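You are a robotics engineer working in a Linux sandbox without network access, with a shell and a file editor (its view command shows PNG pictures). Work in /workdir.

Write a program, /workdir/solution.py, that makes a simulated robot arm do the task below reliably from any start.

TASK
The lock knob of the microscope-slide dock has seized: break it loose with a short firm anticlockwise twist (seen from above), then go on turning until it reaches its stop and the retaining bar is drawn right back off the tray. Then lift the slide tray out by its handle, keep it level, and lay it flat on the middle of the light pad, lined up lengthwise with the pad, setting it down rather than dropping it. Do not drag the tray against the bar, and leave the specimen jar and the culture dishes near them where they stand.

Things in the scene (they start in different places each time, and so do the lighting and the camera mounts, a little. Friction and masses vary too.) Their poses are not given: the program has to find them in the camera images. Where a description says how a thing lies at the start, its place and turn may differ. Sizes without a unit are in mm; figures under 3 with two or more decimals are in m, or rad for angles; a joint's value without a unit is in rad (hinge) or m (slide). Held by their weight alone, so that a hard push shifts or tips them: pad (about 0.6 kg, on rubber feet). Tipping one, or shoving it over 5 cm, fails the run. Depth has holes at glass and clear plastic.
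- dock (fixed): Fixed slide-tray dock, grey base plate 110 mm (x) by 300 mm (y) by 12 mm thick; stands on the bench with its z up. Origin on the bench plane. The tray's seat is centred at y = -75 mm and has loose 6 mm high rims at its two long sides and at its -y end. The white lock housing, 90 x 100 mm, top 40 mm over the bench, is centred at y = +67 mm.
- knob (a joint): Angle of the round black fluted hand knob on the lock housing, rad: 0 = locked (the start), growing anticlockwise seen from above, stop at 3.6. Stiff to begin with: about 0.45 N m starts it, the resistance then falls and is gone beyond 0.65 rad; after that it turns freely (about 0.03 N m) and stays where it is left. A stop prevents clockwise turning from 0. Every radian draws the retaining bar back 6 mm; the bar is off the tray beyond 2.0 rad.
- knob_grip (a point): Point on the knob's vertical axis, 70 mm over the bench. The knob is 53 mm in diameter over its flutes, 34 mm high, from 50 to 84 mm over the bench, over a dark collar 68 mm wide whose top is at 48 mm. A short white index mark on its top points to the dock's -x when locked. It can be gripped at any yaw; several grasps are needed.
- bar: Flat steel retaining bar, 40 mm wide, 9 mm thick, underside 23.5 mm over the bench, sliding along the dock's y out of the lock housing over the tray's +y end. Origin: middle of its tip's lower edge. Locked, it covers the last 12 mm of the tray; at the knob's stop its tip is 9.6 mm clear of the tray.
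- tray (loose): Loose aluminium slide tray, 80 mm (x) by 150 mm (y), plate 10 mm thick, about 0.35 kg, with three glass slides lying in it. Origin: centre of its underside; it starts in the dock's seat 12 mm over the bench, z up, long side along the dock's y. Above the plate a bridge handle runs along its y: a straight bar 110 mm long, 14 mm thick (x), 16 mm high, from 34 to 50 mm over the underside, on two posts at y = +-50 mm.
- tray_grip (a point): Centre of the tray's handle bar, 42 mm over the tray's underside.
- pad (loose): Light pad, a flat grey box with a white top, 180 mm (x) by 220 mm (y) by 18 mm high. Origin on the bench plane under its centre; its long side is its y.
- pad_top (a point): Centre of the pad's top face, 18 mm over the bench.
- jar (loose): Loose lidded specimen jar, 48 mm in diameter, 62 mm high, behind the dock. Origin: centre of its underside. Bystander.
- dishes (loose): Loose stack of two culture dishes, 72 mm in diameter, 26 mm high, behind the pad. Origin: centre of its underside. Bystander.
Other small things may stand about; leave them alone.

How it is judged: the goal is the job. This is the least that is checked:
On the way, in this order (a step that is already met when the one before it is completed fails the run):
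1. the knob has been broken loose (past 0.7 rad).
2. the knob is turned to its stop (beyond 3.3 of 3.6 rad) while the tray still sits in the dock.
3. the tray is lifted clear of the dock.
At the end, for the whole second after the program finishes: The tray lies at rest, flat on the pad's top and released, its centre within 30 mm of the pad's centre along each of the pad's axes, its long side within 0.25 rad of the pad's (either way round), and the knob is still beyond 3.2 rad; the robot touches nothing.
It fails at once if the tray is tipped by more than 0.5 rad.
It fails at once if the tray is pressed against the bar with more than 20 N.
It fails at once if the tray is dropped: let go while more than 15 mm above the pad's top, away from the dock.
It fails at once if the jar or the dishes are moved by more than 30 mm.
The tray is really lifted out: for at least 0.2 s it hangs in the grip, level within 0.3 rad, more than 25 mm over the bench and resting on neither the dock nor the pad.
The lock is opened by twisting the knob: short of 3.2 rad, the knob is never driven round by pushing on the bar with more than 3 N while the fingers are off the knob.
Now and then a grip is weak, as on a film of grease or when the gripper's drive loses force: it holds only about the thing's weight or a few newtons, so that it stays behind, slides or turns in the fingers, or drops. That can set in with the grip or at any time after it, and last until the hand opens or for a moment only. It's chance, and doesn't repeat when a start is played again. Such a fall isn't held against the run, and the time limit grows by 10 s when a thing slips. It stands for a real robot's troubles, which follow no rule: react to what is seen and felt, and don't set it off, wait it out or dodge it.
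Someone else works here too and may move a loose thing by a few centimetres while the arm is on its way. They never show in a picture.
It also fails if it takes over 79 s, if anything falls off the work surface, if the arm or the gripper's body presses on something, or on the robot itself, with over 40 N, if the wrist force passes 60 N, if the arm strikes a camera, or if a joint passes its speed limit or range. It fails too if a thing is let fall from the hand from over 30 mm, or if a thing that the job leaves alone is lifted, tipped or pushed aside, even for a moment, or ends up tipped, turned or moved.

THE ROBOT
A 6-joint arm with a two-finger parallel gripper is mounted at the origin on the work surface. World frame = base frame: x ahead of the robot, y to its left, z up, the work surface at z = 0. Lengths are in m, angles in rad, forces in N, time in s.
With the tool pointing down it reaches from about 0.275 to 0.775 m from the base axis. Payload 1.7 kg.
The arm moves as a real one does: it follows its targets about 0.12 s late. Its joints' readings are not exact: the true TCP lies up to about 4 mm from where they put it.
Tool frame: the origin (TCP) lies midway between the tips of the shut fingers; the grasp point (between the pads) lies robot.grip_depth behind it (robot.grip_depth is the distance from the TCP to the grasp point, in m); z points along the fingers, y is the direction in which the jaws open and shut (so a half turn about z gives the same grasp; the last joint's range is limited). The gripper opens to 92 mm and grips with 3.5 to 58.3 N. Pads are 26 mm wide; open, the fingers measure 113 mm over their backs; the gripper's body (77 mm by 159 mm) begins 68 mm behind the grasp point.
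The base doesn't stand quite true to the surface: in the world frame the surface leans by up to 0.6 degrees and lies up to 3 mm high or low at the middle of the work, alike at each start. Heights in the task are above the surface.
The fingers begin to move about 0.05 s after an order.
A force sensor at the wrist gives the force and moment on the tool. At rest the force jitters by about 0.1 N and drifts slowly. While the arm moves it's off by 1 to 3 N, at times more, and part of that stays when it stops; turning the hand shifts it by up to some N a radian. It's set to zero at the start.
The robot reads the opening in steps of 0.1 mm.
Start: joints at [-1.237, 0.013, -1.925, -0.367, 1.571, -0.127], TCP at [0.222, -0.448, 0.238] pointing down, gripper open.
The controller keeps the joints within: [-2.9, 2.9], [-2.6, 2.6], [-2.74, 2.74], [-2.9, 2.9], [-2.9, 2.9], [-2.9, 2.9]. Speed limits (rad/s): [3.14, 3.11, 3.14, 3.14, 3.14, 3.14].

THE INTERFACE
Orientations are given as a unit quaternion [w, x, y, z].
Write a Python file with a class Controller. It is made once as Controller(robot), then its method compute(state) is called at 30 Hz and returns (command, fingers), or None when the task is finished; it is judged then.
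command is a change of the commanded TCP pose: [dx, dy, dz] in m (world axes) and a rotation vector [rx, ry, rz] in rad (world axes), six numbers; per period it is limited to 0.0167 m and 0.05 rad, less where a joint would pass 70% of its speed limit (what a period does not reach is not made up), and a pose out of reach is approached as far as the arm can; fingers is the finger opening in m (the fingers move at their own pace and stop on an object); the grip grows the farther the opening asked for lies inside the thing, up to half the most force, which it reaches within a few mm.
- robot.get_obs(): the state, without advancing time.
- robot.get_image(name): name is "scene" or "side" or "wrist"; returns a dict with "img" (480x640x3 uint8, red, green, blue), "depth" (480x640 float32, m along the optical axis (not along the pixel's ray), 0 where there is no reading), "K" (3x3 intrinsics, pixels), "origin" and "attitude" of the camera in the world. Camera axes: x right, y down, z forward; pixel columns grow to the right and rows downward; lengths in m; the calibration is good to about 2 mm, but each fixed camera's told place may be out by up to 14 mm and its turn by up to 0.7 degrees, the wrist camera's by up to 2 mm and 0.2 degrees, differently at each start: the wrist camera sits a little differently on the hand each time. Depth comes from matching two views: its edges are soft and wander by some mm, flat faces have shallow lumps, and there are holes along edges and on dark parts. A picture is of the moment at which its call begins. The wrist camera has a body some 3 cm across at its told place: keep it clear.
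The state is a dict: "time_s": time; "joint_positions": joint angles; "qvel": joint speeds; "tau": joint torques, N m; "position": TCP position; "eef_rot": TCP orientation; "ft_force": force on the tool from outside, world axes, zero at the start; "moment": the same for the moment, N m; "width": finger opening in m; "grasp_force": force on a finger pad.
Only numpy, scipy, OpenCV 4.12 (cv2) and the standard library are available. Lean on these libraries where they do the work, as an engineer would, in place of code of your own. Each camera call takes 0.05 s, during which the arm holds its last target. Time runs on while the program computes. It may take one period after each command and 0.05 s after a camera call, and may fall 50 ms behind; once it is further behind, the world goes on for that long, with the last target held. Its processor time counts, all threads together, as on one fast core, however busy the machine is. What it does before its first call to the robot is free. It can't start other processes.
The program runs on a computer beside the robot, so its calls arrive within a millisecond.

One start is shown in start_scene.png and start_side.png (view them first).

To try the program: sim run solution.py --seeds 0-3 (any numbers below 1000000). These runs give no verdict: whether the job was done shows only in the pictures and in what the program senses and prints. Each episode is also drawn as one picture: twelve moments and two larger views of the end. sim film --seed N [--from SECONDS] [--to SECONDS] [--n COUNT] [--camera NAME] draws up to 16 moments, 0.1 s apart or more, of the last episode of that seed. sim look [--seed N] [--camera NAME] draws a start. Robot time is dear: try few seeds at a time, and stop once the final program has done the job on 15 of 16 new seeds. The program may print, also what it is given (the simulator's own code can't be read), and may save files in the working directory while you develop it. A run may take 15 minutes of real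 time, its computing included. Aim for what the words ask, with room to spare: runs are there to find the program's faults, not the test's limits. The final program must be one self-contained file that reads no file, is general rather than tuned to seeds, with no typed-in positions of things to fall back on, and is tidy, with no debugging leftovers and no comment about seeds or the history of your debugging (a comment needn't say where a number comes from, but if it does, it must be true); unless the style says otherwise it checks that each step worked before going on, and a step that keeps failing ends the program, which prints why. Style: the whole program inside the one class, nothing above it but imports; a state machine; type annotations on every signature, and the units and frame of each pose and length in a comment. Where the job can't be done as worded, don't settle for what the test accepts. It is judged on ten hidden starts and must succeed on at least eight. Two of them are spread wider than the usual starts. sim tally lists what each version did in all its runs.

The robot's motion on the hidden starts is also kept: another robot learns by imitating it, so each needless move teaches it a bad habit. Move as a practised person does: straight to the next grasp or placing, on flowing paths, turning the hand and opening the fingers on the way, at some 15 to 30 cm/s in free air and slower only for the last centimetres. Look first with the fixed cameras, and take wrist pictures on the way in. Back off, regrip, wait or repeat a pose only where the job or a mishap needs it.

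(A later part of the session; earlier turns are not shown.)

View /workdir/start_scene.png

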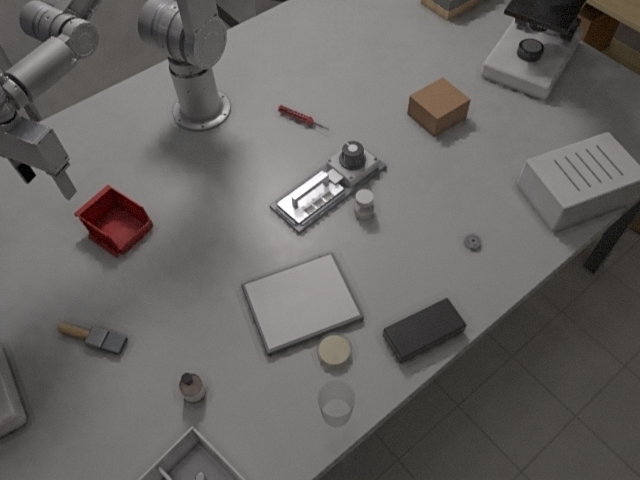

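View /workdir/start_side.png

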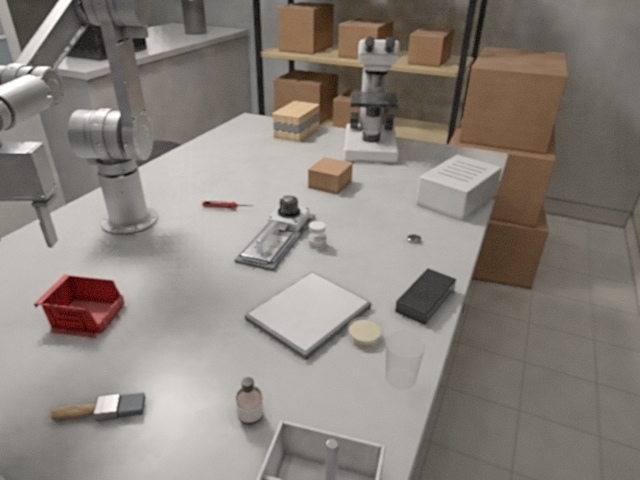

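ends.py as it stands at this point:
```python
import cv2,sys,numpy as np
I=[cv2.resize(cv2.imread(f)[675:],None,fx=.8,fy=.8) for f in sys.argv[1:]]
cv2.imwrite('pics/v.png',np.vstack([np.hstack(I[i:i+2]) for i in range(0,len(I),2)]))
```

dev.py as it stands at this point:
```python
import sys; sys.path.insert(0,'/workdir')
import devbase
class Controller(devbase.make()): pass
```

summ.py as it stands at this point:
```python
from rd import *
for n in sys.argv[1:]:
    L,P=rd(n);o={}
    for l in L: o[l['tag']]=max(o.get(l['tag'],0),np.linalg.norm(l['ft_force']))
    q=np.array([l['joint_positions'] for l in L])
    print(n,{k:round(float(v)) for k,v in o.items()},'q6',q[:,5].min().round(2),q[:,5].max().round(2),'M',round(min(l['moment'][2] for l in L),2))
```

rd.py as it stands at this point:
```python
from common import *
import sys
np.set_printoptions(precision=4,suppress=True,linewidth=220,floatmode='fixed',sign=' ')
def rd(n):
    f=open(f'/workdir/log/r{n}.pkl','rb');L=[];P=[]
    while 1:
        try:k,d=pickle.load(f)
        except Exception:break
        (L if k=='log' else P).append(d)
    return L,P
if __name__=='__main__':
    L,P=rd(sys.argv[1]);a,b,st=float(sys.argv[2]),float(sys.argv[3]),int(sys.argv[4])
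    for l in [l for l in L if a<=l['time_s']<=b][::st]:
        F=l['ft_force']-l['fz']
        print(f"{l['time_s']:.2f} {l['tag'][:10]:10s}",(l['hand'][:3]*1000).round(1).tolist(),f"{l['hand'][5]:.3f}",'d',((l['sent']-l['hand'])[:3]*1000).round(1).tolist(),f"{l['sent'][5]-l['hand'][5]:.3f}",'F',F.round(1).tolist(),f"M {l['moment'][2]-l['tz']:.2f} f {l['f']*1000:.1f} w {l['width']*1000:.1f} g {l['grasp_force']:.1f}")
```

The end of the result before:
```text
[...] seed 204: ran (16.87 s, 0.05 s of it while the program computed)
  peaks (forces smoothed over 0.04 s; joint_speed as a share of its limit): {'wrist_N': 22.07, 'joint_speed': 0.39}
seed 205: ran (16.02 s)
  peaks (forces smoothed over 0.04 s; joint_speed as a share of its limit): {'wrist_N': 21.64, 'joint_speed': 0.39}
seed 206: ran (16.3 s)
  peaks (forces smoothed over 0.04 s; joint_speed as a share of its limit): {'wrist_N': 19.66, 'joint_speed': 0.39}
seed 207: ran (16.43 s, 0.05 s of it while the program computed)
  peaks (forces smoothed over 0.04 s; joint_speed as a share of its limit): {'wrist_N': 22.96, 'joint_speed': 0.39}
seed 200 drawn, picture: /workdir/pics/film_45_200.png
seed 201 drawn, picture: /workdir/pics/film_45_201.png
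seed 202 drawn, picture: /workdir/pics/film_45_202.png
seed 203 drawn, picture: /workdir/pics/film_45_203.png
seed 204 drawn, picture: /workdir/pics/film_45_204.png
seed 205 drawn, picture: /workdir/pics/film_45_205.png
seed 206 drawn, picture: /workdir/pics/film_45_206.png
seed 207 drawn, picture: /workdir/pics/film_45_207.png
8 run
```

```bash
cd /workdir; python3 ends.py pics/film_45_20?.png; cp pics/v.png pics/endsA.png; sim run solution.py --seeds 208-215; python3 ends.py $(ls pics/film_*_20[89].png pics/film_*_21[0-5].png); cp pics/v.png pics/endsB.png; sim tally
```

View /workdir/pics/endsA.png

View /workdir/pics/endsB.png

```text
seed 208: ran (17.17 s)
  peaks (forces smoothed over 0.04 s; joint_speed as a share of its limit): {'wrist_N': 21.58, 'joint_speed': 0.39}
seed 209: ran (16.25 s)
  peaks (forces smoothed over 0.04 s; joint_speed as a share of its limit): {'wrist_N': 18.01, 'joint_speed': 0.41}
seed 210: ran (15.95 s)
  peaks (forces smoothed over 0.04 s; joint_speed as a share of its limit): {'wrist_N': 42.76, 'joint_speed': 0.39}
seed 211: ran (16.95 s)
  peaks (forces smoothed over 0.04 s; joint_speed as a share of its limit): {'wrist_N': 21.85, 'joint_speed': 0.39}
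seed 212: ran (16.12 s)
  peaks (forces smoothed over 0.04 s; joint_speed as a share of its limit): {'wrist_N': 56.19, 'joint_speed': 0.4}
seed 213: ran (17.45 s)
  peaks (forces smoothed over 0.04 s; joint_speed as a share of its limit): {'wrist_N': 34.51, 'joint_speed': 0.39}
  printed:
    10.4 s: the grip on the handle goes weak; trying again.
seed 214: ran (15.92 s)
  peaks (forces smoothed over 0.04 s; joint_speed as a share of its limit): {'wrist_N': 23.43, 'joint_speed': 0.39}
seed 215: ran (17.58 s)
  peaks (forces smoothed over 0.04 s; joint_speed as a share of its limit): {'wrist_N': 27.21, 'joint_speed': 0.4}
seed 208 drawn, picture: /workdir/pics/film_53_208.png
seed 209 drawn, picture: /workdir/pics/film_53_209.png
seed 210 drawn, picture: /workdir/pics/film_53_210.png
seed 211 drawn, picture: /workdir/pics/film_53_211.png
seed 212 drawn, picture: /workdir/pics/film_53_212.png
seed 213 drawn, picture: /workdir/pics/film_53_213.png
seed 214 drawn, picture: /workdir/pics/film_53_214.png
seed 215 drawn, picture: /workdir/pics/film_53_215.png
8 run
version 1, grab.py: 12 runs, on seeds 0-11; peak wrist force 0 N, highest fall 0 mm, largest shift of a thing to be left alone 0 mm
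version 2, ex.py: 1 runs, on seeds 1; peak wrist force 63 N, highest fall 0 mm, largest shift of a thing to be left alone 0 mm
version 3, ex0.py: 2 runs, on seeds 0-1; peak wrist force 1 N, highest fall 0 mm, largest shift of a thing to be left alone 0 mm
version 4, dev.py: 9 runs, on seeds 0-1,4,7,11,20-22,101; peak wrist force 26 N, highest fall 0 mm, largest shift of a thing to be left alone 0 mm
version 5, f1.py: 1 runs, on seeds 2; peak wrist force 11 N, highest fall 28 mm, largest shift of a thing to be left alone 0 mm
version 6, f2.py: 3 runs, on seeds 3,7; peak wrist force 52 N, highest fall 44 mm, largest shift of a thing to be left alone 0 mm
version 7, f3.py: 1 runs, on seeds 5; peak wrist force 14 N, highest fall 0 mm, largest shift of a thing to be left alone 0 mm
version 8, solution.py: 8 runs, on seeds 100-107; peak wrist force 24 N, highest fall 0 mm, largest shift of a thing to be left alone 0 mm
version 9, solution.py as it stands: 16 runs, on seeds 200-215; peak wrist force 56 N, highest fall 0 mm, largest shift of a thing to be left alone 0 mm
```

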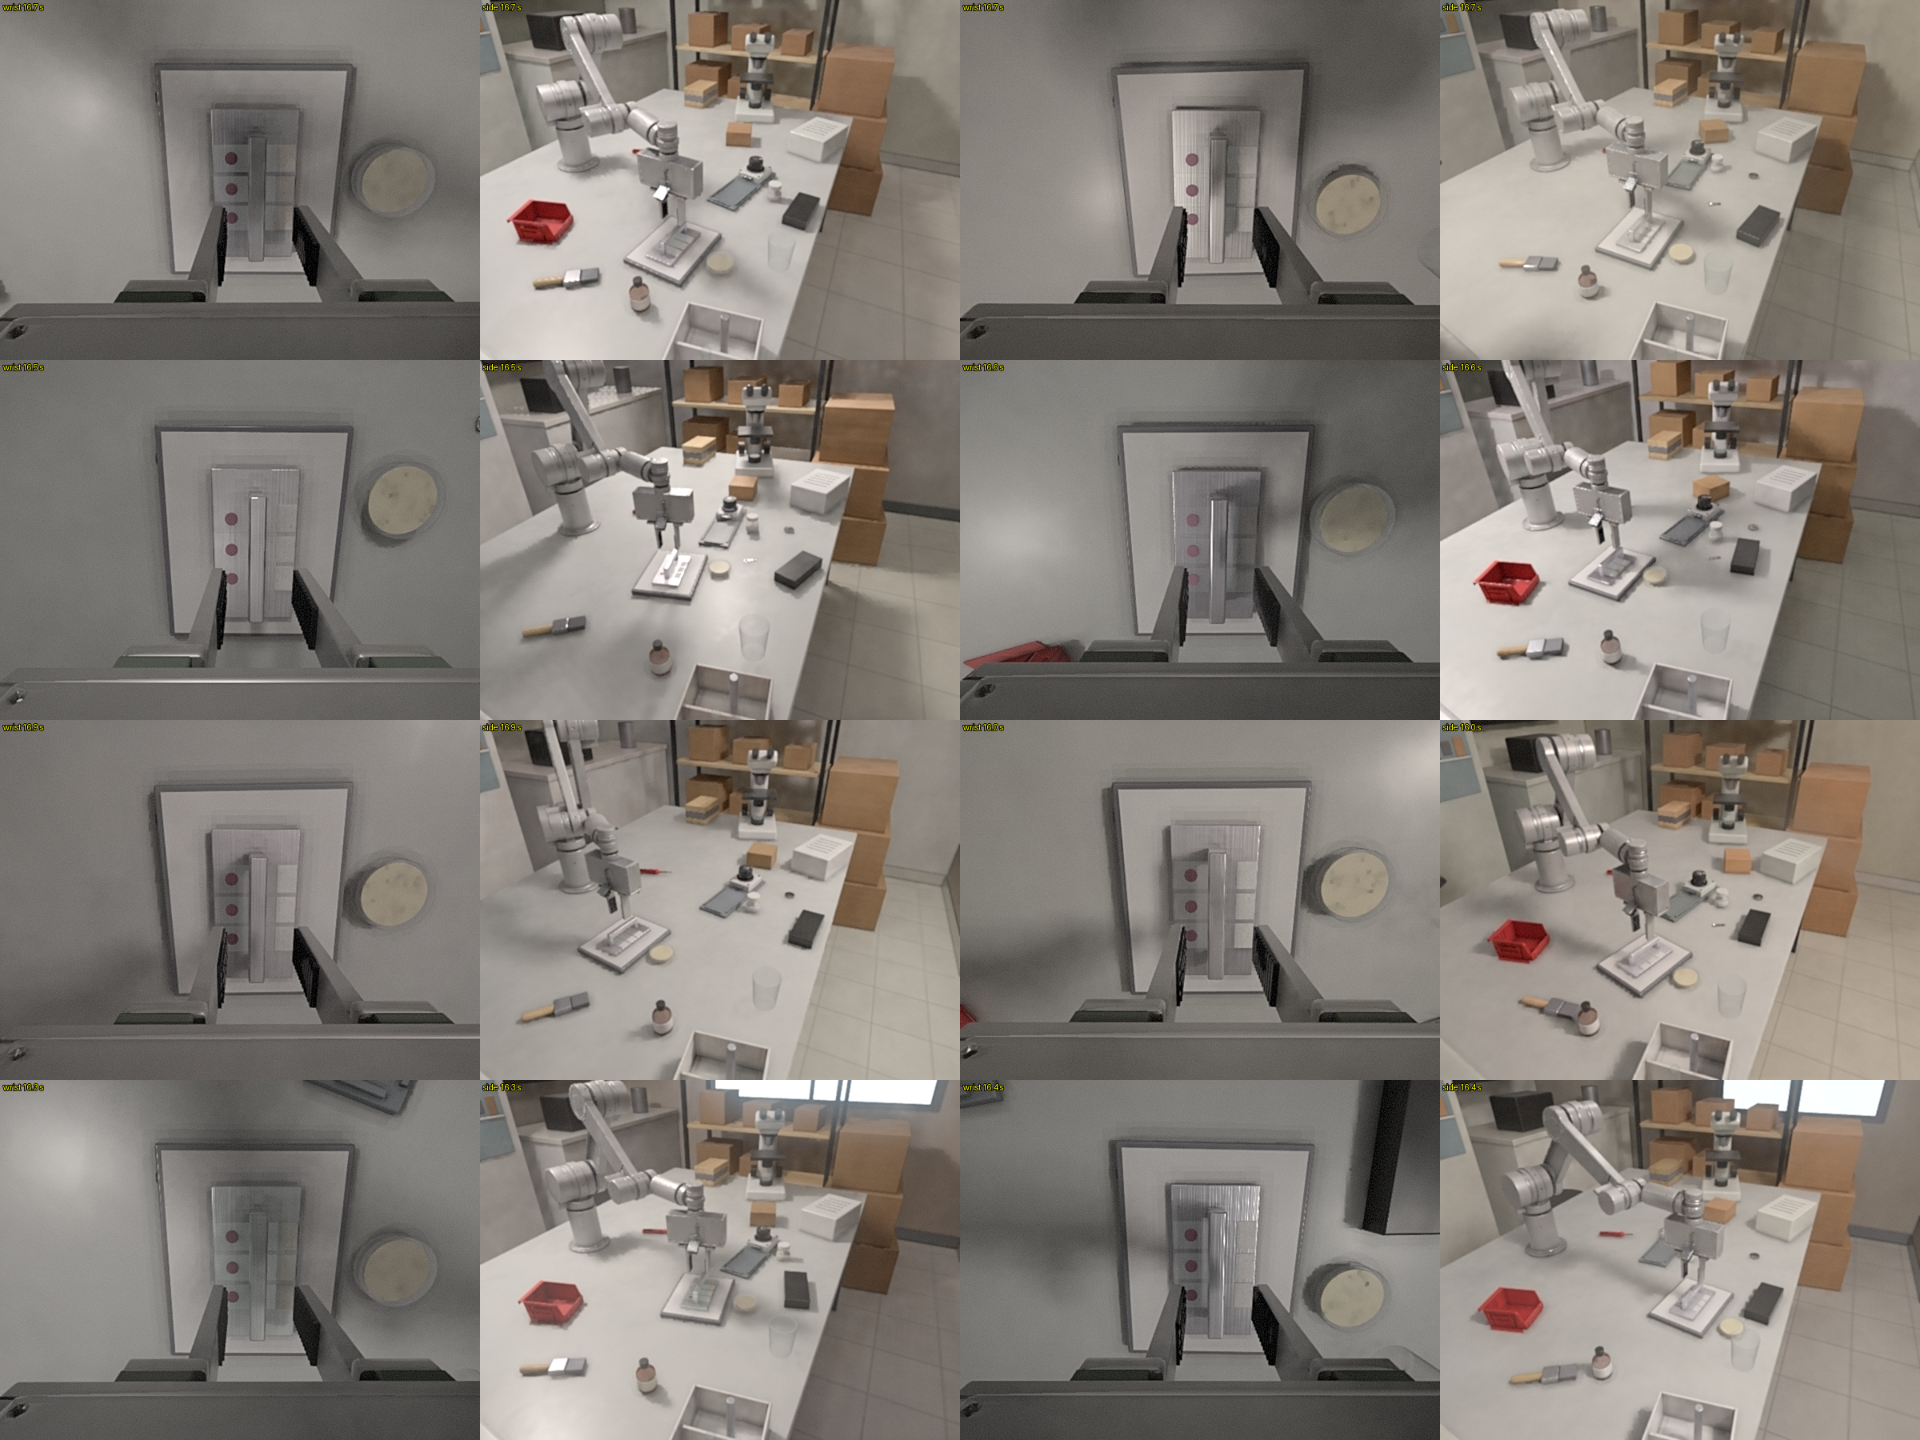

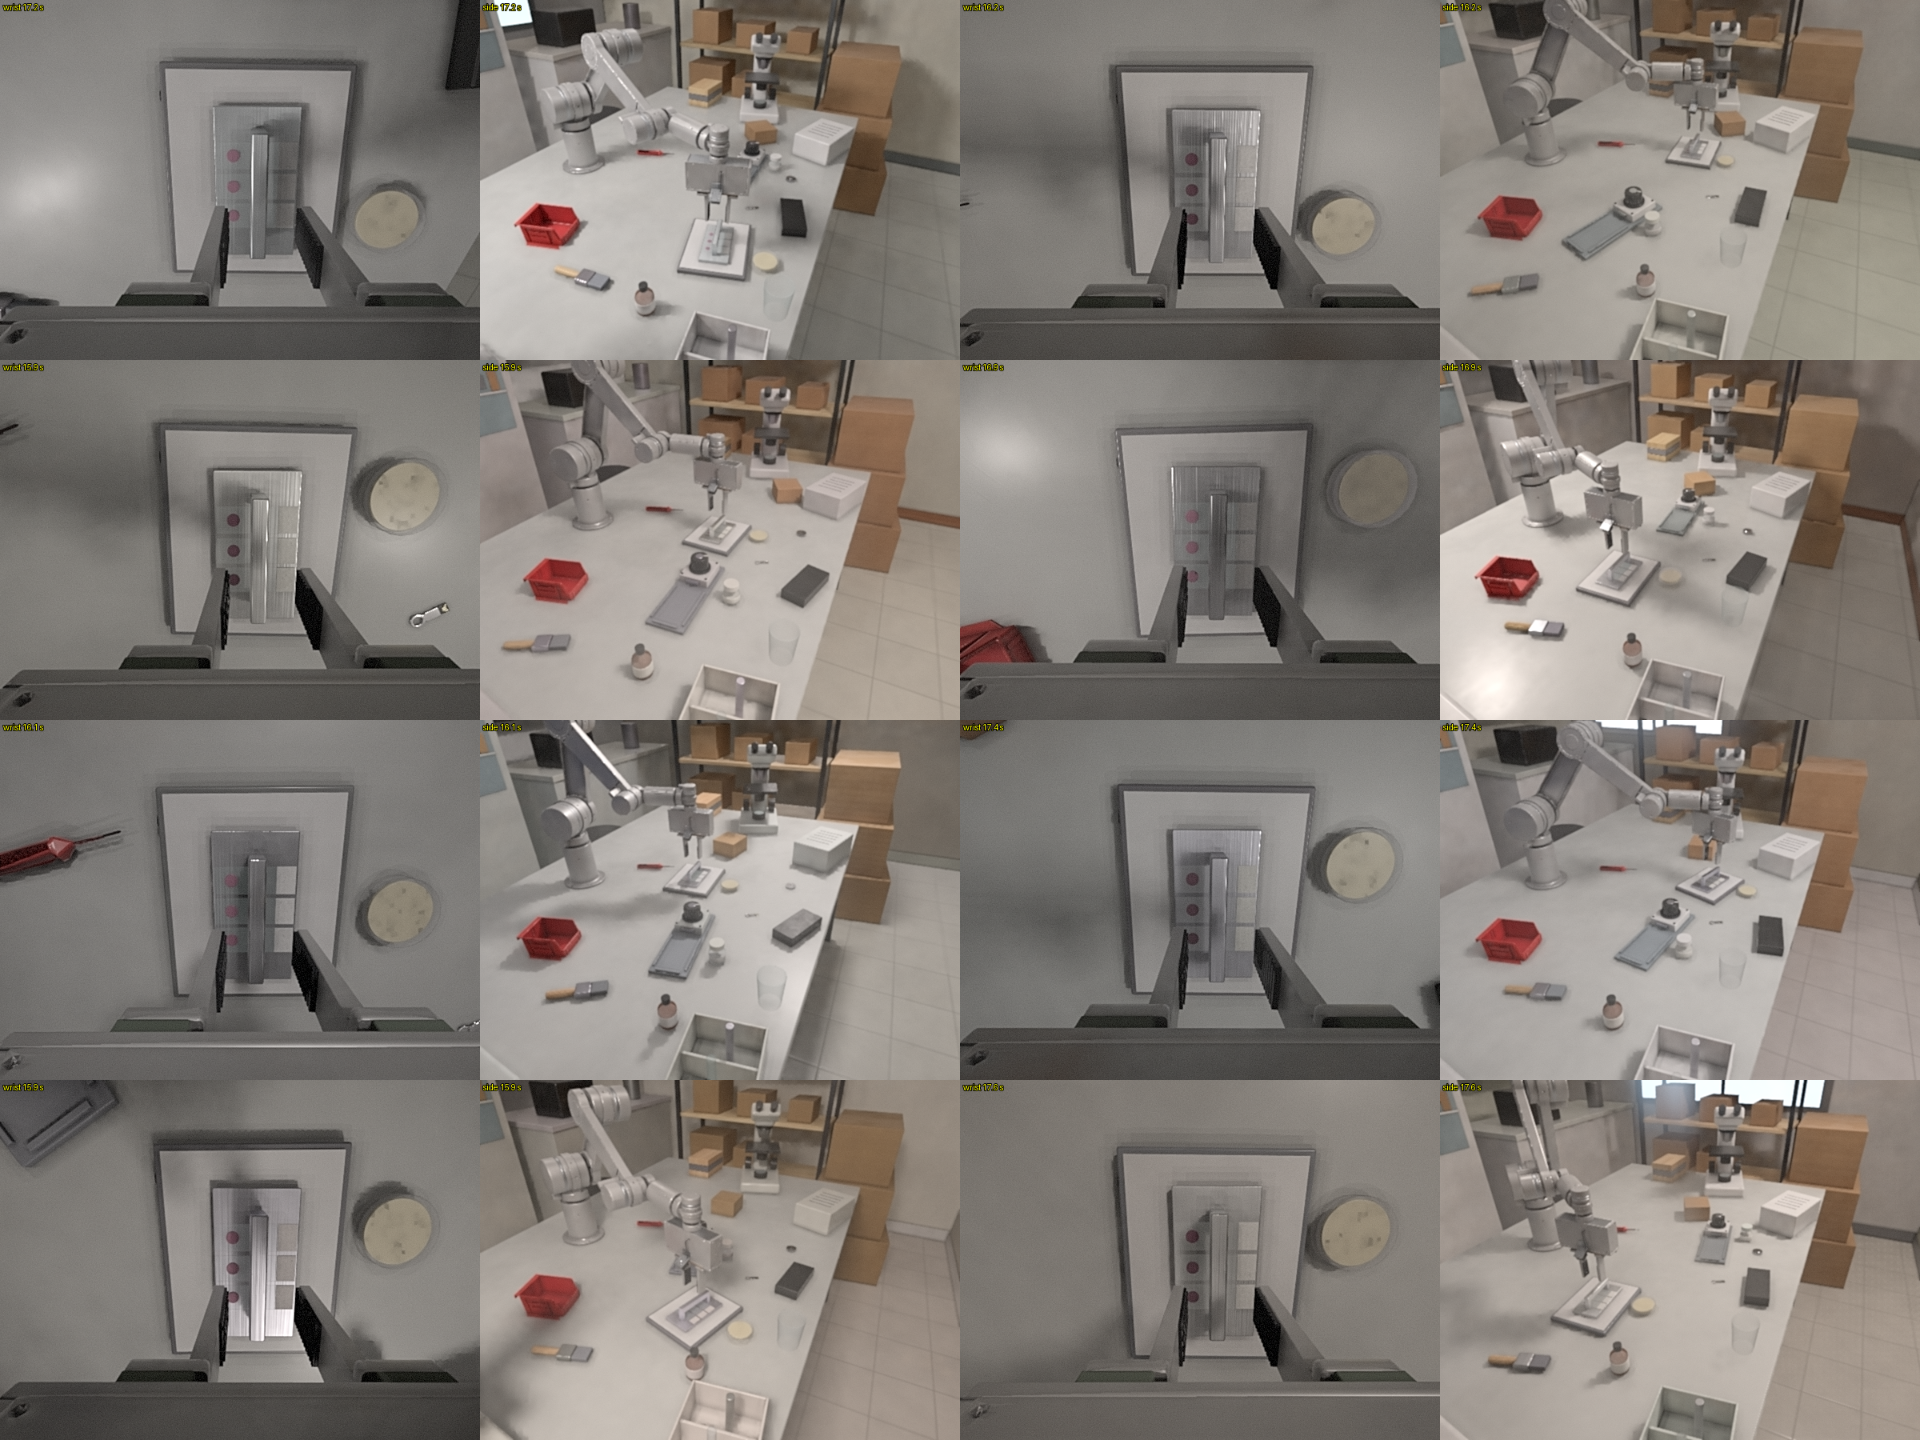

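```bash
cd /workdir; sim run dev.py --seeds 212,210 | cut -c1-120; python3 summ.py 16 17; python3 - <<'E'
from rd import *
import subprocess
for n in (16,17):
    L,P=rd(n);l=max(L,key=lambda l:np.linalg.norm(l['ft_force']));t=l['time_s']
    print(subprocess.run(f'python3 rd.py {n} {t-.7} {t+.5} 1',shell=True,capture_output=True,text=True).stdout)
E
```

```text
seed 212: ran (16.12 s)
  peaks (forces smoothed over 0.04 s; joint_speed as a share of its limit): {'wrist_N': 56.19, 'joint_speed': 0.4}
  printed:
    log 17
       0.00 dock [ 0.5498 -0.1172  0.1544] [0.34 0.92]
       0.00 pad [0.4112 0.164  0.0792] [0.17 1.  ]
    0.00 reach_knob [ 0.2223 -0.4475  0.2379  0.0012  0.0004 -1.1101]
       1.83 dock [ 0.5582 -0.1256  0.1944] [0.23 0.78]
       1.83 knob None None hand -1.7
       2.32 dock [ 0.5594 -0.1228  0.1944] [0.21 0.81]
       2.32 knob [ 0.5606 -0.1204] 0.015 hand -1.857
    3.07 grip_knob [ 0.5606 -0.1204  0.0611 -0.0119 -0.0034 -1.8748]
    3.70 turn_knob [ 0.5593 -0.1201  0.0624 -0.0119 -0.0034 -1.8746]
       4.70 knob [ 0.559  -0.1208] 0.626 hand 0.619
    7.55 release_knob [ 0.5597 -0.1231  0.0613 -0.0119 -0.0034  1.7434]
       7.68 knob None 3.645 hand 3.623
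    7.68 reach_tray [ 0.5597 -0.1231  0.0613 -0.0119 -0.0034  1.7434]
       8.73 tray [ 0.5838 -0.2602  0.0455 -0.0187 -0.0006  1.7479] prior [ 0.588  -0.2597  0.0458 -0.0119 -0.0034  1.765
    9.58 grip_tray [ 0.5838 -0.2602  0.0455 -0.0187 -0.0006  1.7479]
    9.95 carry [ 0.5838 -0.2602  0.0455 -0.0187 -0.0006  1.7479]
       12.35 pad [0.4236 0.1516 0.0652] [0.11 0.58]
       12.63 pad [0.4236 0.1516 0.0792] [0.12 0.63]
       12.98 pad [0.425  0.1516 0.0792] [0.11 0.56]
    13.33 set_down [ 0.4236  0.1516  0.0502 -0.014  -0.0031  1.65  ]
    13.83 release_tray [ 0.4236  0.1516  0.0472 -0.0139 -0.0031  1.65  ]
    14.00 withdraw [ 0.4236  0.1516  0.0472 -0.0139 -0.0031  1.65  ]
       14.77 tray [ 0.4249  0.151   0.0483 -0.0139 -0.0031  1.6502] prior [ 0.4236  0.1516  0.0472 -0.0139 -0.0031  1.65
       14.77 pad [0.4262 0.1516 0.0792] [0.13 0.58]
    14.77 done [ 0.4236  0.1516  0.1072 -0.0139 -0.0031  1.65  ]
seed 210: ran (15.95 s)
  peaks (forces smoothed over 0.04 s; joint_speed as a share of its limit): {'wrist_N': 42.76, 'joint_speed': 0.39}
  printed:
    log 16
       0.00 dock [ 0.5648 -0.1468  0.0844] [0.33 0.91]
       0.00 pad [ 0.498   0.1092 -0.0228] [0.18 1.  ]
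    0.00 reach_knob [ 0.2223 -0.4475  0.2379  0.0012  0.0004 -1.1101]
       1.80 dock [ 0.5672 -0.1532  0.0784] [0.23 0.79]
       1.80 knob None -0.253 hand -1.751
       2.28 dock [ 0.5674 -0.1508  0.0864] [0.21 0.8 ]
       2.28 knob [ 0.5682 -0.1492] 0.001 hand -1.926
    3.00 grip_knob [ 0.5682 -0.1492  0.0607 -0.0177 -0.0024 -1.9448]
    3.63 turn_knob [ 0.5672 -0.149   0.0618 -0.0177 -0.0024 -1.9446]
       4.63 knob [ 0.5674 -0.1492] 0.629 hand 0.619
    7.52 release_knob [ 0.5678 -0.1498  0.0619 -0.0177 -0.0024  1.6743]
       7.65 knob [ 0.5678 -0.1488] 3.631 hand 3.626
    7.65 reach_tray [ 0.5678 -0.1498  0.062  -0.0177 -0.0024  1.6743]
       8.70 tray [ 0.578  -0.2894  0.0449 -0.0138  0.0015  1.6495] prior [ 0.5801 -0.2903  0.0462 -0.0177 -0.0024  1.657
    9.55 grip_tray [ 0.578  -0.2894  0.0449 -0.0138  0.0015  1.6495]
    9.92 carry [ 0.578  -0.2894  0.0449 -0.0138  0.0015  1.6495]
       12.12 pad [0.5078 0.1038 0.0052] [0.1  0.56]
       12.47 pad [0.5078 0.102  0.0052] [0.1  0.61]
       12.78 pad [0.5078 0.1048 0.0052] [0.11 0.57]
    13.17 set_down [ 0.5078  0.102   0.0497 -0.0098 -0.0018  1.576 ]
    13.67 release_tray [ 0.5078  0.102   0.0467 -0.0098 -0.0018  1.576 ]
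    13.83 withdraw [ 0.5078  0.102   0.0467 -0.0098 -0.0018  1.576 ]
       14.60 tray [ 0.5089  0.1018  0.0479 -0.0091 -0.0018  1.5802] prior [ 0.5078  0.102   0.0467 -0.0098 -0.0018  1.57
       14.60 pad [0.5078 0.102  0.0052] [0.11 0.58]
    14.60 done [ 0.5078  0.102   0.1066 -0.0098 -0.0018  1.576 ]
seed 210 drawn, picture: /workdir/pics/film_55_210.png
seed 212 drawn, picture: /workdir/pics/film_55_212.png
2 run
16 {'reach_knob': 3, 'grip_knob': 47, 'turn_knob': 23, 'release_knob': 7, 'reach_tray': 3, 'grip_tray': 2, 'carry': 5, 'set_down': 3, 'release_tray': 13, 'withdraw': 3, 'done': 2} q6 -2.21 1.59 M -1.25
17 {'reach_knob': 3, 'grip_knob': 61, 'turn_knob': 30, 'release_knob': 10, 'reach_tray': 4, 'grip_tray': 3, 'carry': 6, 'set_down': 5, 'release_tray': 17, 'withdraw': 4, 'done': 3} q6 -2.27 1.56 M -1.19
2.70 reach_knob [567.5, -152.8, 82.7] -1.946 d [0.3, 2.3, -12.7] 0.001 F [-0.7, 0.7, 0.3] M -0.02 f 72.0 w 72.1 g 0.0
2.73 reach_knob [567.5, -152.4, 79.8] -1.946 d [0.5, 2.2, -12.0] 0.001 F [-0.6, -0.3, 0.5] M -0.02 f 72.0 w 72.1 g 0.0
2.77 reach_knob [567.5, -152.0, 77.0] -1.946 d [0.5, 2.1, -11.3] 0.001 F [-1.1, -0.6, 0.1] M -0.03 f 72.0 w 72.1 g 0.0
2.80 reach_knob [567.6, -151.7, 74.4] -1.945 d [0.4, 2.0, -10.3] 0.001 F [-1.5, -0.8, 0.2] M -0.02 f 72.0 w 72.1 g 0.0
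2.83 reach_knob [567.8, -151.3, 71.9] -1.945 d [0.3, 1.8, -9.1] 0.001 F [-0.9, -1.2, 0.7] M -0.03 f 63.0 w 72.1 g 0.0
2.87 reach_knob [567.8, -150.9, 69.5] -1.945 d [0.3, 1.5, -7.6] 0.000 F [-0.6, -1.5, 0.2] M -0.03 f 63.0 w 72.1 g 0.0
2.90 reach_knob [567.9, -150.6, 67.3] -1.945 d [0.3, 1.3, -6.1] 0.000 F [-0.8, -0.7, -0.1] M -0.04 f 63.0 w 70.9 g 0.0
2.93 reach_knob [567.9, -150.2, 65.4] -1.945 d [0.3, 1.0, -4.5] 0.000 F [-0.3, -0.0, -0.6] M -0.02 f 63.0 w 67.3 g 0.0
2.97 reach_knob [567.8, -150.0, 63.8] -1.945 d [0.3, 0.8, -3.0] 0.000 F [-0.3, -0.3, -0.6] M -0.03 f 63.0 w 65.1 g 0.0
3.00 grip_knob  [567.8, -149.8, 62.6] -1.945 d [0.4, 0.6, -1.9] 0.000 F [0.0, 0.0, 0.0] M 0.00 f 63.0 w 64.0 g 0.0
3.03 grip_knob  [567.8, -149.7, 61.8] -1.945 d [0.4, 0.5, -1.1] -0.000 F [0.5, -0.5, 0.2] M 0.00 f 57.0 w 63.5 g 0.0
3.07 grip_knob  [567.9, -149.6, 61.3] -1.945 d [0.3, 0.4, -0.6] -0.000 F [0.8, -0.4, 0.5] M 0.00 f 57.0 w 63.3 g 0.0
3.10 grip_knob  [568.0, -149.6, 61.2] -1.945 d [0.2, 0.4, -0.5] -0.000 F [0.8, -0.0, 0.7] M -0.00 f 57.0 w 62.2 g 0.0
3.13 grip_knob  [568.1, -149.6, 61.2] -1.945 d [0.1, 0.4, -0.5] -0.000 F [0.6, -0.2, 0.9] M -0.00 f 56.0 w 59.5 g 0.0
3.17 grip_knob  [568.2, -149.6, 61.3] -1.945 d [-0.0, 0.4, -0.6] -0.000 F [0.6, -0.2, 0.9] M 0.01 f 55.0 w 58.2 g 0.0
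3.20 grip_knob  [568.3, -149.6, 61.4] -1.945 d [-0.1, 0.4, -0.7] 0.000 F [0.5, -0.3, 1.0] M 0.00 f 54.0 w 57.4 g 0.0
3.23 grip_knob  [568.3, -149.6, 61.4] -1.945 d [-0.1, 0.4, -0.7] 0.000 F [0.4, -0.3, 0.9] M 0.01 f 53.0 w 56.4 g 0.0
3.27 grip_knob  [568.3, -149.6, 61.4] -1.945 d [-0.1, 0.4, -0.7] 0.000 F [0.5, -0.3, 0.9] M 0.01 f 52.0 w 55.4 g 0.0
3.30 grip_knob  [568.3, -149.6, 61.4] -1.945 d [-0.1, 0.4, -0.7] 0.000 F [0.4, -0.3, 1.0] M -0.01 f 51.0 w 54.4 g 0.0
3.33 grip_knob  [568.3, -149.6, 61.4] -1.945 d [-0.1, 0.4, -0.7] 0.000 F [-5.3, 1.5, 3.8] M -0.00 f 50.0 w 53.4 g 3.1
3.37 grip_knob  [568.0, -149.4, 61.2] -1.945 d [0.1, 0.3, -0.4] -0.000 F [-22.3, 7.1, 18.6] M -0.03 f 50.0 w 52.5 g 11.9
3.40 grip_knob  [567.7, -149.3, 60.9] -1.945 d [0.2, 0.1, -0.0] -0.000 F [-30.7, 8.2, 34.6] M -0.01 f 50.0 w 51.6 g 26.4
3.43 grip_knob  [567.7, -149.3, 60.9] -1.945 d [0.1, 0.2, 0.2] -0.000 F [-27.2, 6.5, 35.2] M -0.00 f 50.0 w 51.6 g 29.1
3.47 grip_knob  [567.7, -149.3, 60.9] -1.945 d [0.0, 0.2, 0.3] -0.000 F [-27.4, 6.5, 34.9] M -0.00 f 50.0 w 51.6 g 29.1
3.50 grip_knob  [567.7, -149.3, 61.0] -1.945 d [-0.1, 0.2, 0.4] -0.000 F [-26.3, 6.3, 31.5] M -0.01 f 50.0 w 51.6 g 29.1
3.53 grip_knob  [567.7, -149.2, 61.0] -1.945 d [-0.2, 0.2, 0.5] -0.000 F [-24.4, 5.8, 27.8] M 0.01 f 50.0 w 51.6 g 29.1
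3.57 grip_knob  [567.6, -149.2, 61.0] -1.945 d [-0.3, 0.2, 0.6] -0.000 F [-20.4, 4.4, 25.2] M 0.02 f 50.0 w 51.6 g 29.1
3.60 grip_knob  [567.6, -149.2, 61.1] -1.945 d [-0.3, 0.3, 0.7] -0.000 F [-17.0, 3.1, 21.6] M 0.02 f 50.0 w 51.6 g 29.1
3.63 turn_knob  [567.6, -149.2, 61.1] -1.945 d [-0.3, 0.2, 0.7] 0.000 F [-13.8, 2.0, 18.5] M 0.03 f 44.0 w 51.6 g 29.1
3.67 turn_knob  [567.5, -149.2, 61.1] -1.945 d [-0.4, 0.2, 0.8] 0.001 F [-10.9, 1.0, 15.9] M 0.03 f 44.0 w 51.6 g 29.1
3.70 turn_knob  [567.5, -149.2, 61.1] -1.945 d [-0.4, 0.2, 0.8] 0.004 F [-8.8, 0.2, 14.0] M 0.02 f 44.0 w 51.6 g 29.1
3.73 turn_knob  [567.5, -149.2, 61.1] -1.945 d [-0.4, 0.2, 0.9] 0.009 F [-7.1, -0.2, 12.4] M 0.03 f 44.0 w 51.6 g 29.1
3.77 turn_knob  [567.5, -149.2, 61.1] -1.945 d [-0.4, 0.2, 0.9] 0.018 F [-5.8, -0.7, 11.1] M 0.02 f 44.0 w 51.6 g 29.1
3.80 turn_knob  [567.5, -149.2, 61.2] -1.944 d [-0.4, 0.2, 0.9] 0.030 F [-4.7, -1.1, 9.9] M -0.06 f 44.0 w 51.6 g 29.1
3.83 turn_knob  [567.5, -149.2, 61.2] -1.941 d [-0.4, 0.2, 0.9] 0.044 F [-3.7, -1.3, 9.4] M -0.06 f 44.0 w 51.6 g 29.1
3.87 turn_knob  [567.5, -149.2, 61.2] -1.935 d [-0.4, 0.2, 0.9] 0.059 F [-3.4, -1.8, 8.1] M -0.04 f 44.0 w 51.6 g 29.1
3.90 turn_knob  [567.5, -149.2, 61.2] -1.926 d [-0.4, 0.2, 0.9] 0.075 F [-3.0, -2.2, 7.9] M -0.02 f 44.0 w 51.6 g 29.1

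2.80 reach_knob [559.0, -124.1, 79.0] -1.876 d [1.0, 2.6, -11.6] 0.001 F [0.1, -0.8, 0.2] M -0.01 f 72.0 w 72.1 g 0.0
2.83 reach_knob [559.3, -123.7, 76.4] -1.875 d [0.9, 2.5, -10.9] 0.001 F [0.0, -0.6, 0.1] M -0.02 f 72.0 w 72.1 g 0.0
2.87 reach_knob [559.5, -123.2, 73.8] -1.875 d [0.8, 2.3, -9.9] 0.001 F [0.7, -0.2, -0.7] M -0.02 f 72.0 w 72.1 g 0.0
2.90 reach_knob [559.8, -122.7, 71.4] -1.875 d [0.7, 2.0, -8.6] 0.000 F [0.2, -0.2, 0.5] M -0.01 f 63.0 w 72.1 g 0.0
2.93 reach_knob [559.9, -122.3, 69.1] -1.875 d [0.6, 1.7, -7.1] 0.000 F [0.8, -0.7, 0.3] M -0.02 f 63.0 w 72.1 g 0.0
2.97 reach_knob [560.0, -121.9, 67.0] -1.875 d [0.5, 1.4, -5.5] 0.000 F [0.7, -1.0, 0.5] M -0.02 f 63.0 w 70.9 g 0.0
3.00 reach_knob [560.1, -121.5, 65.1] -1.875 d [0.5, 1.1, -3.9] 0.000 F [0.2, -1.0, -0.2] M -0.01 f 63.0 w 67.3 g 0.0
3.03 reach_knob [560.1, -121.2, 63.7] -1.875 d [0.5, 0.8, -2.6] -0.000 F [0.2, -1.1, -0.6] M -0.02 f 63.0 w 65.1 g 0.0
3.07 grip_knob  [560.1, -121.0, 62.6] -1.875 d [0.5, 0.6, -1.5] -0.000 F [0.0, 0.0, 0.0] M 0.00 f 63.0 w 64.0 g 0.0
3.10 grip_knob  [560.2, -120.9, 61.9] -1.875 d [0.4, 0.5, -0.8] -0.000 F [-0.2, 0.1, -0.1] M 0.00 f 57.0 w 63.5 g 0.0
3.13 grip_knob  [560.3, -120.8, 61.6] -1.875 d [0.3, 0.4, -0.5] -0.000 F [-0.2, 0.2, -0.6] M 0.00 f 57.0 w 63.3 g 0.0
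3.17 grip_knob  [560.4, -120.8, 61.5] -1.875 d [0.2, 0.4, -0.4] -0.000 F [0.1, 0.2, -0.6] M -0.00 f 57.0 w 62.2 g 0.0
3.20 grip_knob  [560.5, -120.8, 61.6] -1.875 d [0.1, 0.4, -0.5] -0.000 F [0.0, 0.3, -0.4] M 0.01 f 56.0 w 59.5 g 0.0
3.23 grip_knob  [560.6, -120.8, 61.7] -1.875 d [-0.0, 0.4, -0.6] -0.000 F [0.2, 0.1, -0.5] M 0.00 f 55.0 w 58.2 g 0.0
3.27 grip_knob  [560.7, -120.8, 61.7] -1.875 d [-0.1, 0.4, -0.6] 0.000 F [0.1, 0.2, -0.3] M -0.00 f 54.0 w 57.4 g 0.0
3.30 grip_knob  [560.7, -120.8, 61.7] -1.875 d [-0.1, 0.4, -0.6] 0.000 F [0.2, 0.3, -0.4] M 0.01 f 53.0 w 56.4 g 0.0
3.33 grip_knob  [560.7, -120.8, 61.7] -1.875 d [-0.1, 0.4, -0.7] 0.000 F [0.3, 0.2, -0.4] M 0.00 f 52.0 w 55.4 g 0.0
3.37 grip_knob  [560.7, -120.7, 61.7] -1.875 d [-0.1, 0.3, -0.6] 0.000 F [-4.4, 1.6, 2.1] M -0.01 f 51.0 w 54.4 g 2.6
3.40 grip_knob  [560.4, -120.7, 61.5] -1.875 d [0.1, 0.3, -0.4] -0.000 F [-22.2, 7.0, 16.7] M -0.04 f 51.0 w 53.4 g 11.7
3.43 grip_knob  [560.0, -120.5, 61.3] -1.875 d [0.3, 0.2, 0.0] -0.000 F [-33.4, 8.6, 33.2] M -0.02 f 51.0 w 52.6 g 17.1
3.47 grip_knob  [559.8, -120.4, 61.1] -1.875 d [0.4, 0.1, 0.4] -0.000 F [-40.4, 10.3, 44.0] M -0.03 f 51.0 w 52.0 g 20.8
3.50 grip_knob  [559.7, -120.4, 61.1] -1.875 d [0.3, 0.1, 0.6] -0.000 F [-41.6, 10.2, 43.1] M -0.02 f 51.0 w 51.7 g 22.3
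3.53 grip_knob  [559.6, -120.3, 61.2] -1.875 d [0.2, 0.2, 0.7] -0.000 F [-34.6, 7.9, 35.7] M -0.01 f 51.0 w 51.7 g 27.1
3.57 grip_knob  [559.5, -120.3, 61.2] -1.875 d [0.1, 0.2, 0.8] -0.000 F [-28.3, 6.2, 30.0] M 0.01 f 51.0 w 51.6 g 28.1
3.60 grip_knob  [559.5, -120.3, 61.3] -1.875 d [0.0, 0.2, 0.9] -0.000 F [-24.1, 4.9, 25.7] M 0.03 f 51.0 w 51.6 g 28.2
3.63 grip_knob  [559.5, -120.3, 61.3] -1.875 d [-0.0, 0.2, 1.0] -0.000 F [-20.3, 3.9, 22.2] M 0.04 f 51.0 w 51.6 g 28.1
3.67 grip_knob  [559.4, -120.3, 61.3] -1.875 d [-0.1, 0.2, 1.0] -0.000 F [-16.5, 2.7, 18.6] M 0.05 f 51.0 w 51.6 g 28.0
3.70 turn_knob  [559.4, -120.3, 61.3] -1.875 d [-0.1, 0.2, 1.0] -0.000 F [-13.0, 1.7, 15.5] M 0.05 f 44.0 w 51.6 g 28.0
3.73 turn_knob  [559.4, -120.3, 61.4] -1.875 d [-0.1, 0.2, 1.1] 0.001 F [-10.4, 1.1, 13.0] M 0.05 f 44.0 w 51.6 g 28.0
3.77 turn_knob  [559.4, -120.3, 61.4] -1.875 d [-0.1, 0.2, 1.1] 0.004 F [-8.4, 0.4, 11.1] M 0.03 f 44.0 w 51.6 g 29.1
3.80 turn_knob  [559.4, -120.3, 61.4] -1.875 d [-0.1, 0.2, 1.1] 0.009 F [-6.9, -0.1, 9.7] M 0.02 f 44.0 w 51.6 g 29.1
3.83 turn_knob  [559.3, -120.3, 61.4] -1.875 d [-0.1, 0.2, 1.1] 0.018 F [-5.6, -0.4, 8.6] M 0.02 f 44.0 w 51.6 g 29.1
3.87 turn_knob  [559.3, -120.3, 61.4] -1.874 d [-0.1, 0.2, 1.1] 0.030 F [-4.6, -0.5, 7.7] M -0.06 f 44.0 w 51.6 g 29.1
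3.90 turn_knob  [559.3, -120.3, 61.4] -1.871 d [-0.1, 0.2, 1.2] 0.044 F [-4.0, -0.8, 7.3] M -0.06 f 44.0 w 51.6 g 29.1
3.93 turn_knob  [559.3, -120.3, 61.4] -1.865 d [-0.1, 0.2, 1.2] 0.059 F [-3.8, -1.2, 6.8] M -0.04 f 44.0 w 51.6 g 29.1
3.97 turn_knob  [559.3, -120.3, 61.4] -1.856 d [-0.1, 0.2, 1.2] 0.075 F [-4.2, -0.7, 6.6] M -0.03 f 44.0 w 51.6 g 29.1
4.00 turn_knob  [559.3, -120.3, 61.4] -1.844 d [-0.1, 0.2, 1.2] 0.090 F [-3.8, -0.8, 6.5] M -0.10 f 44.0 w 51.6 g 29.1
```

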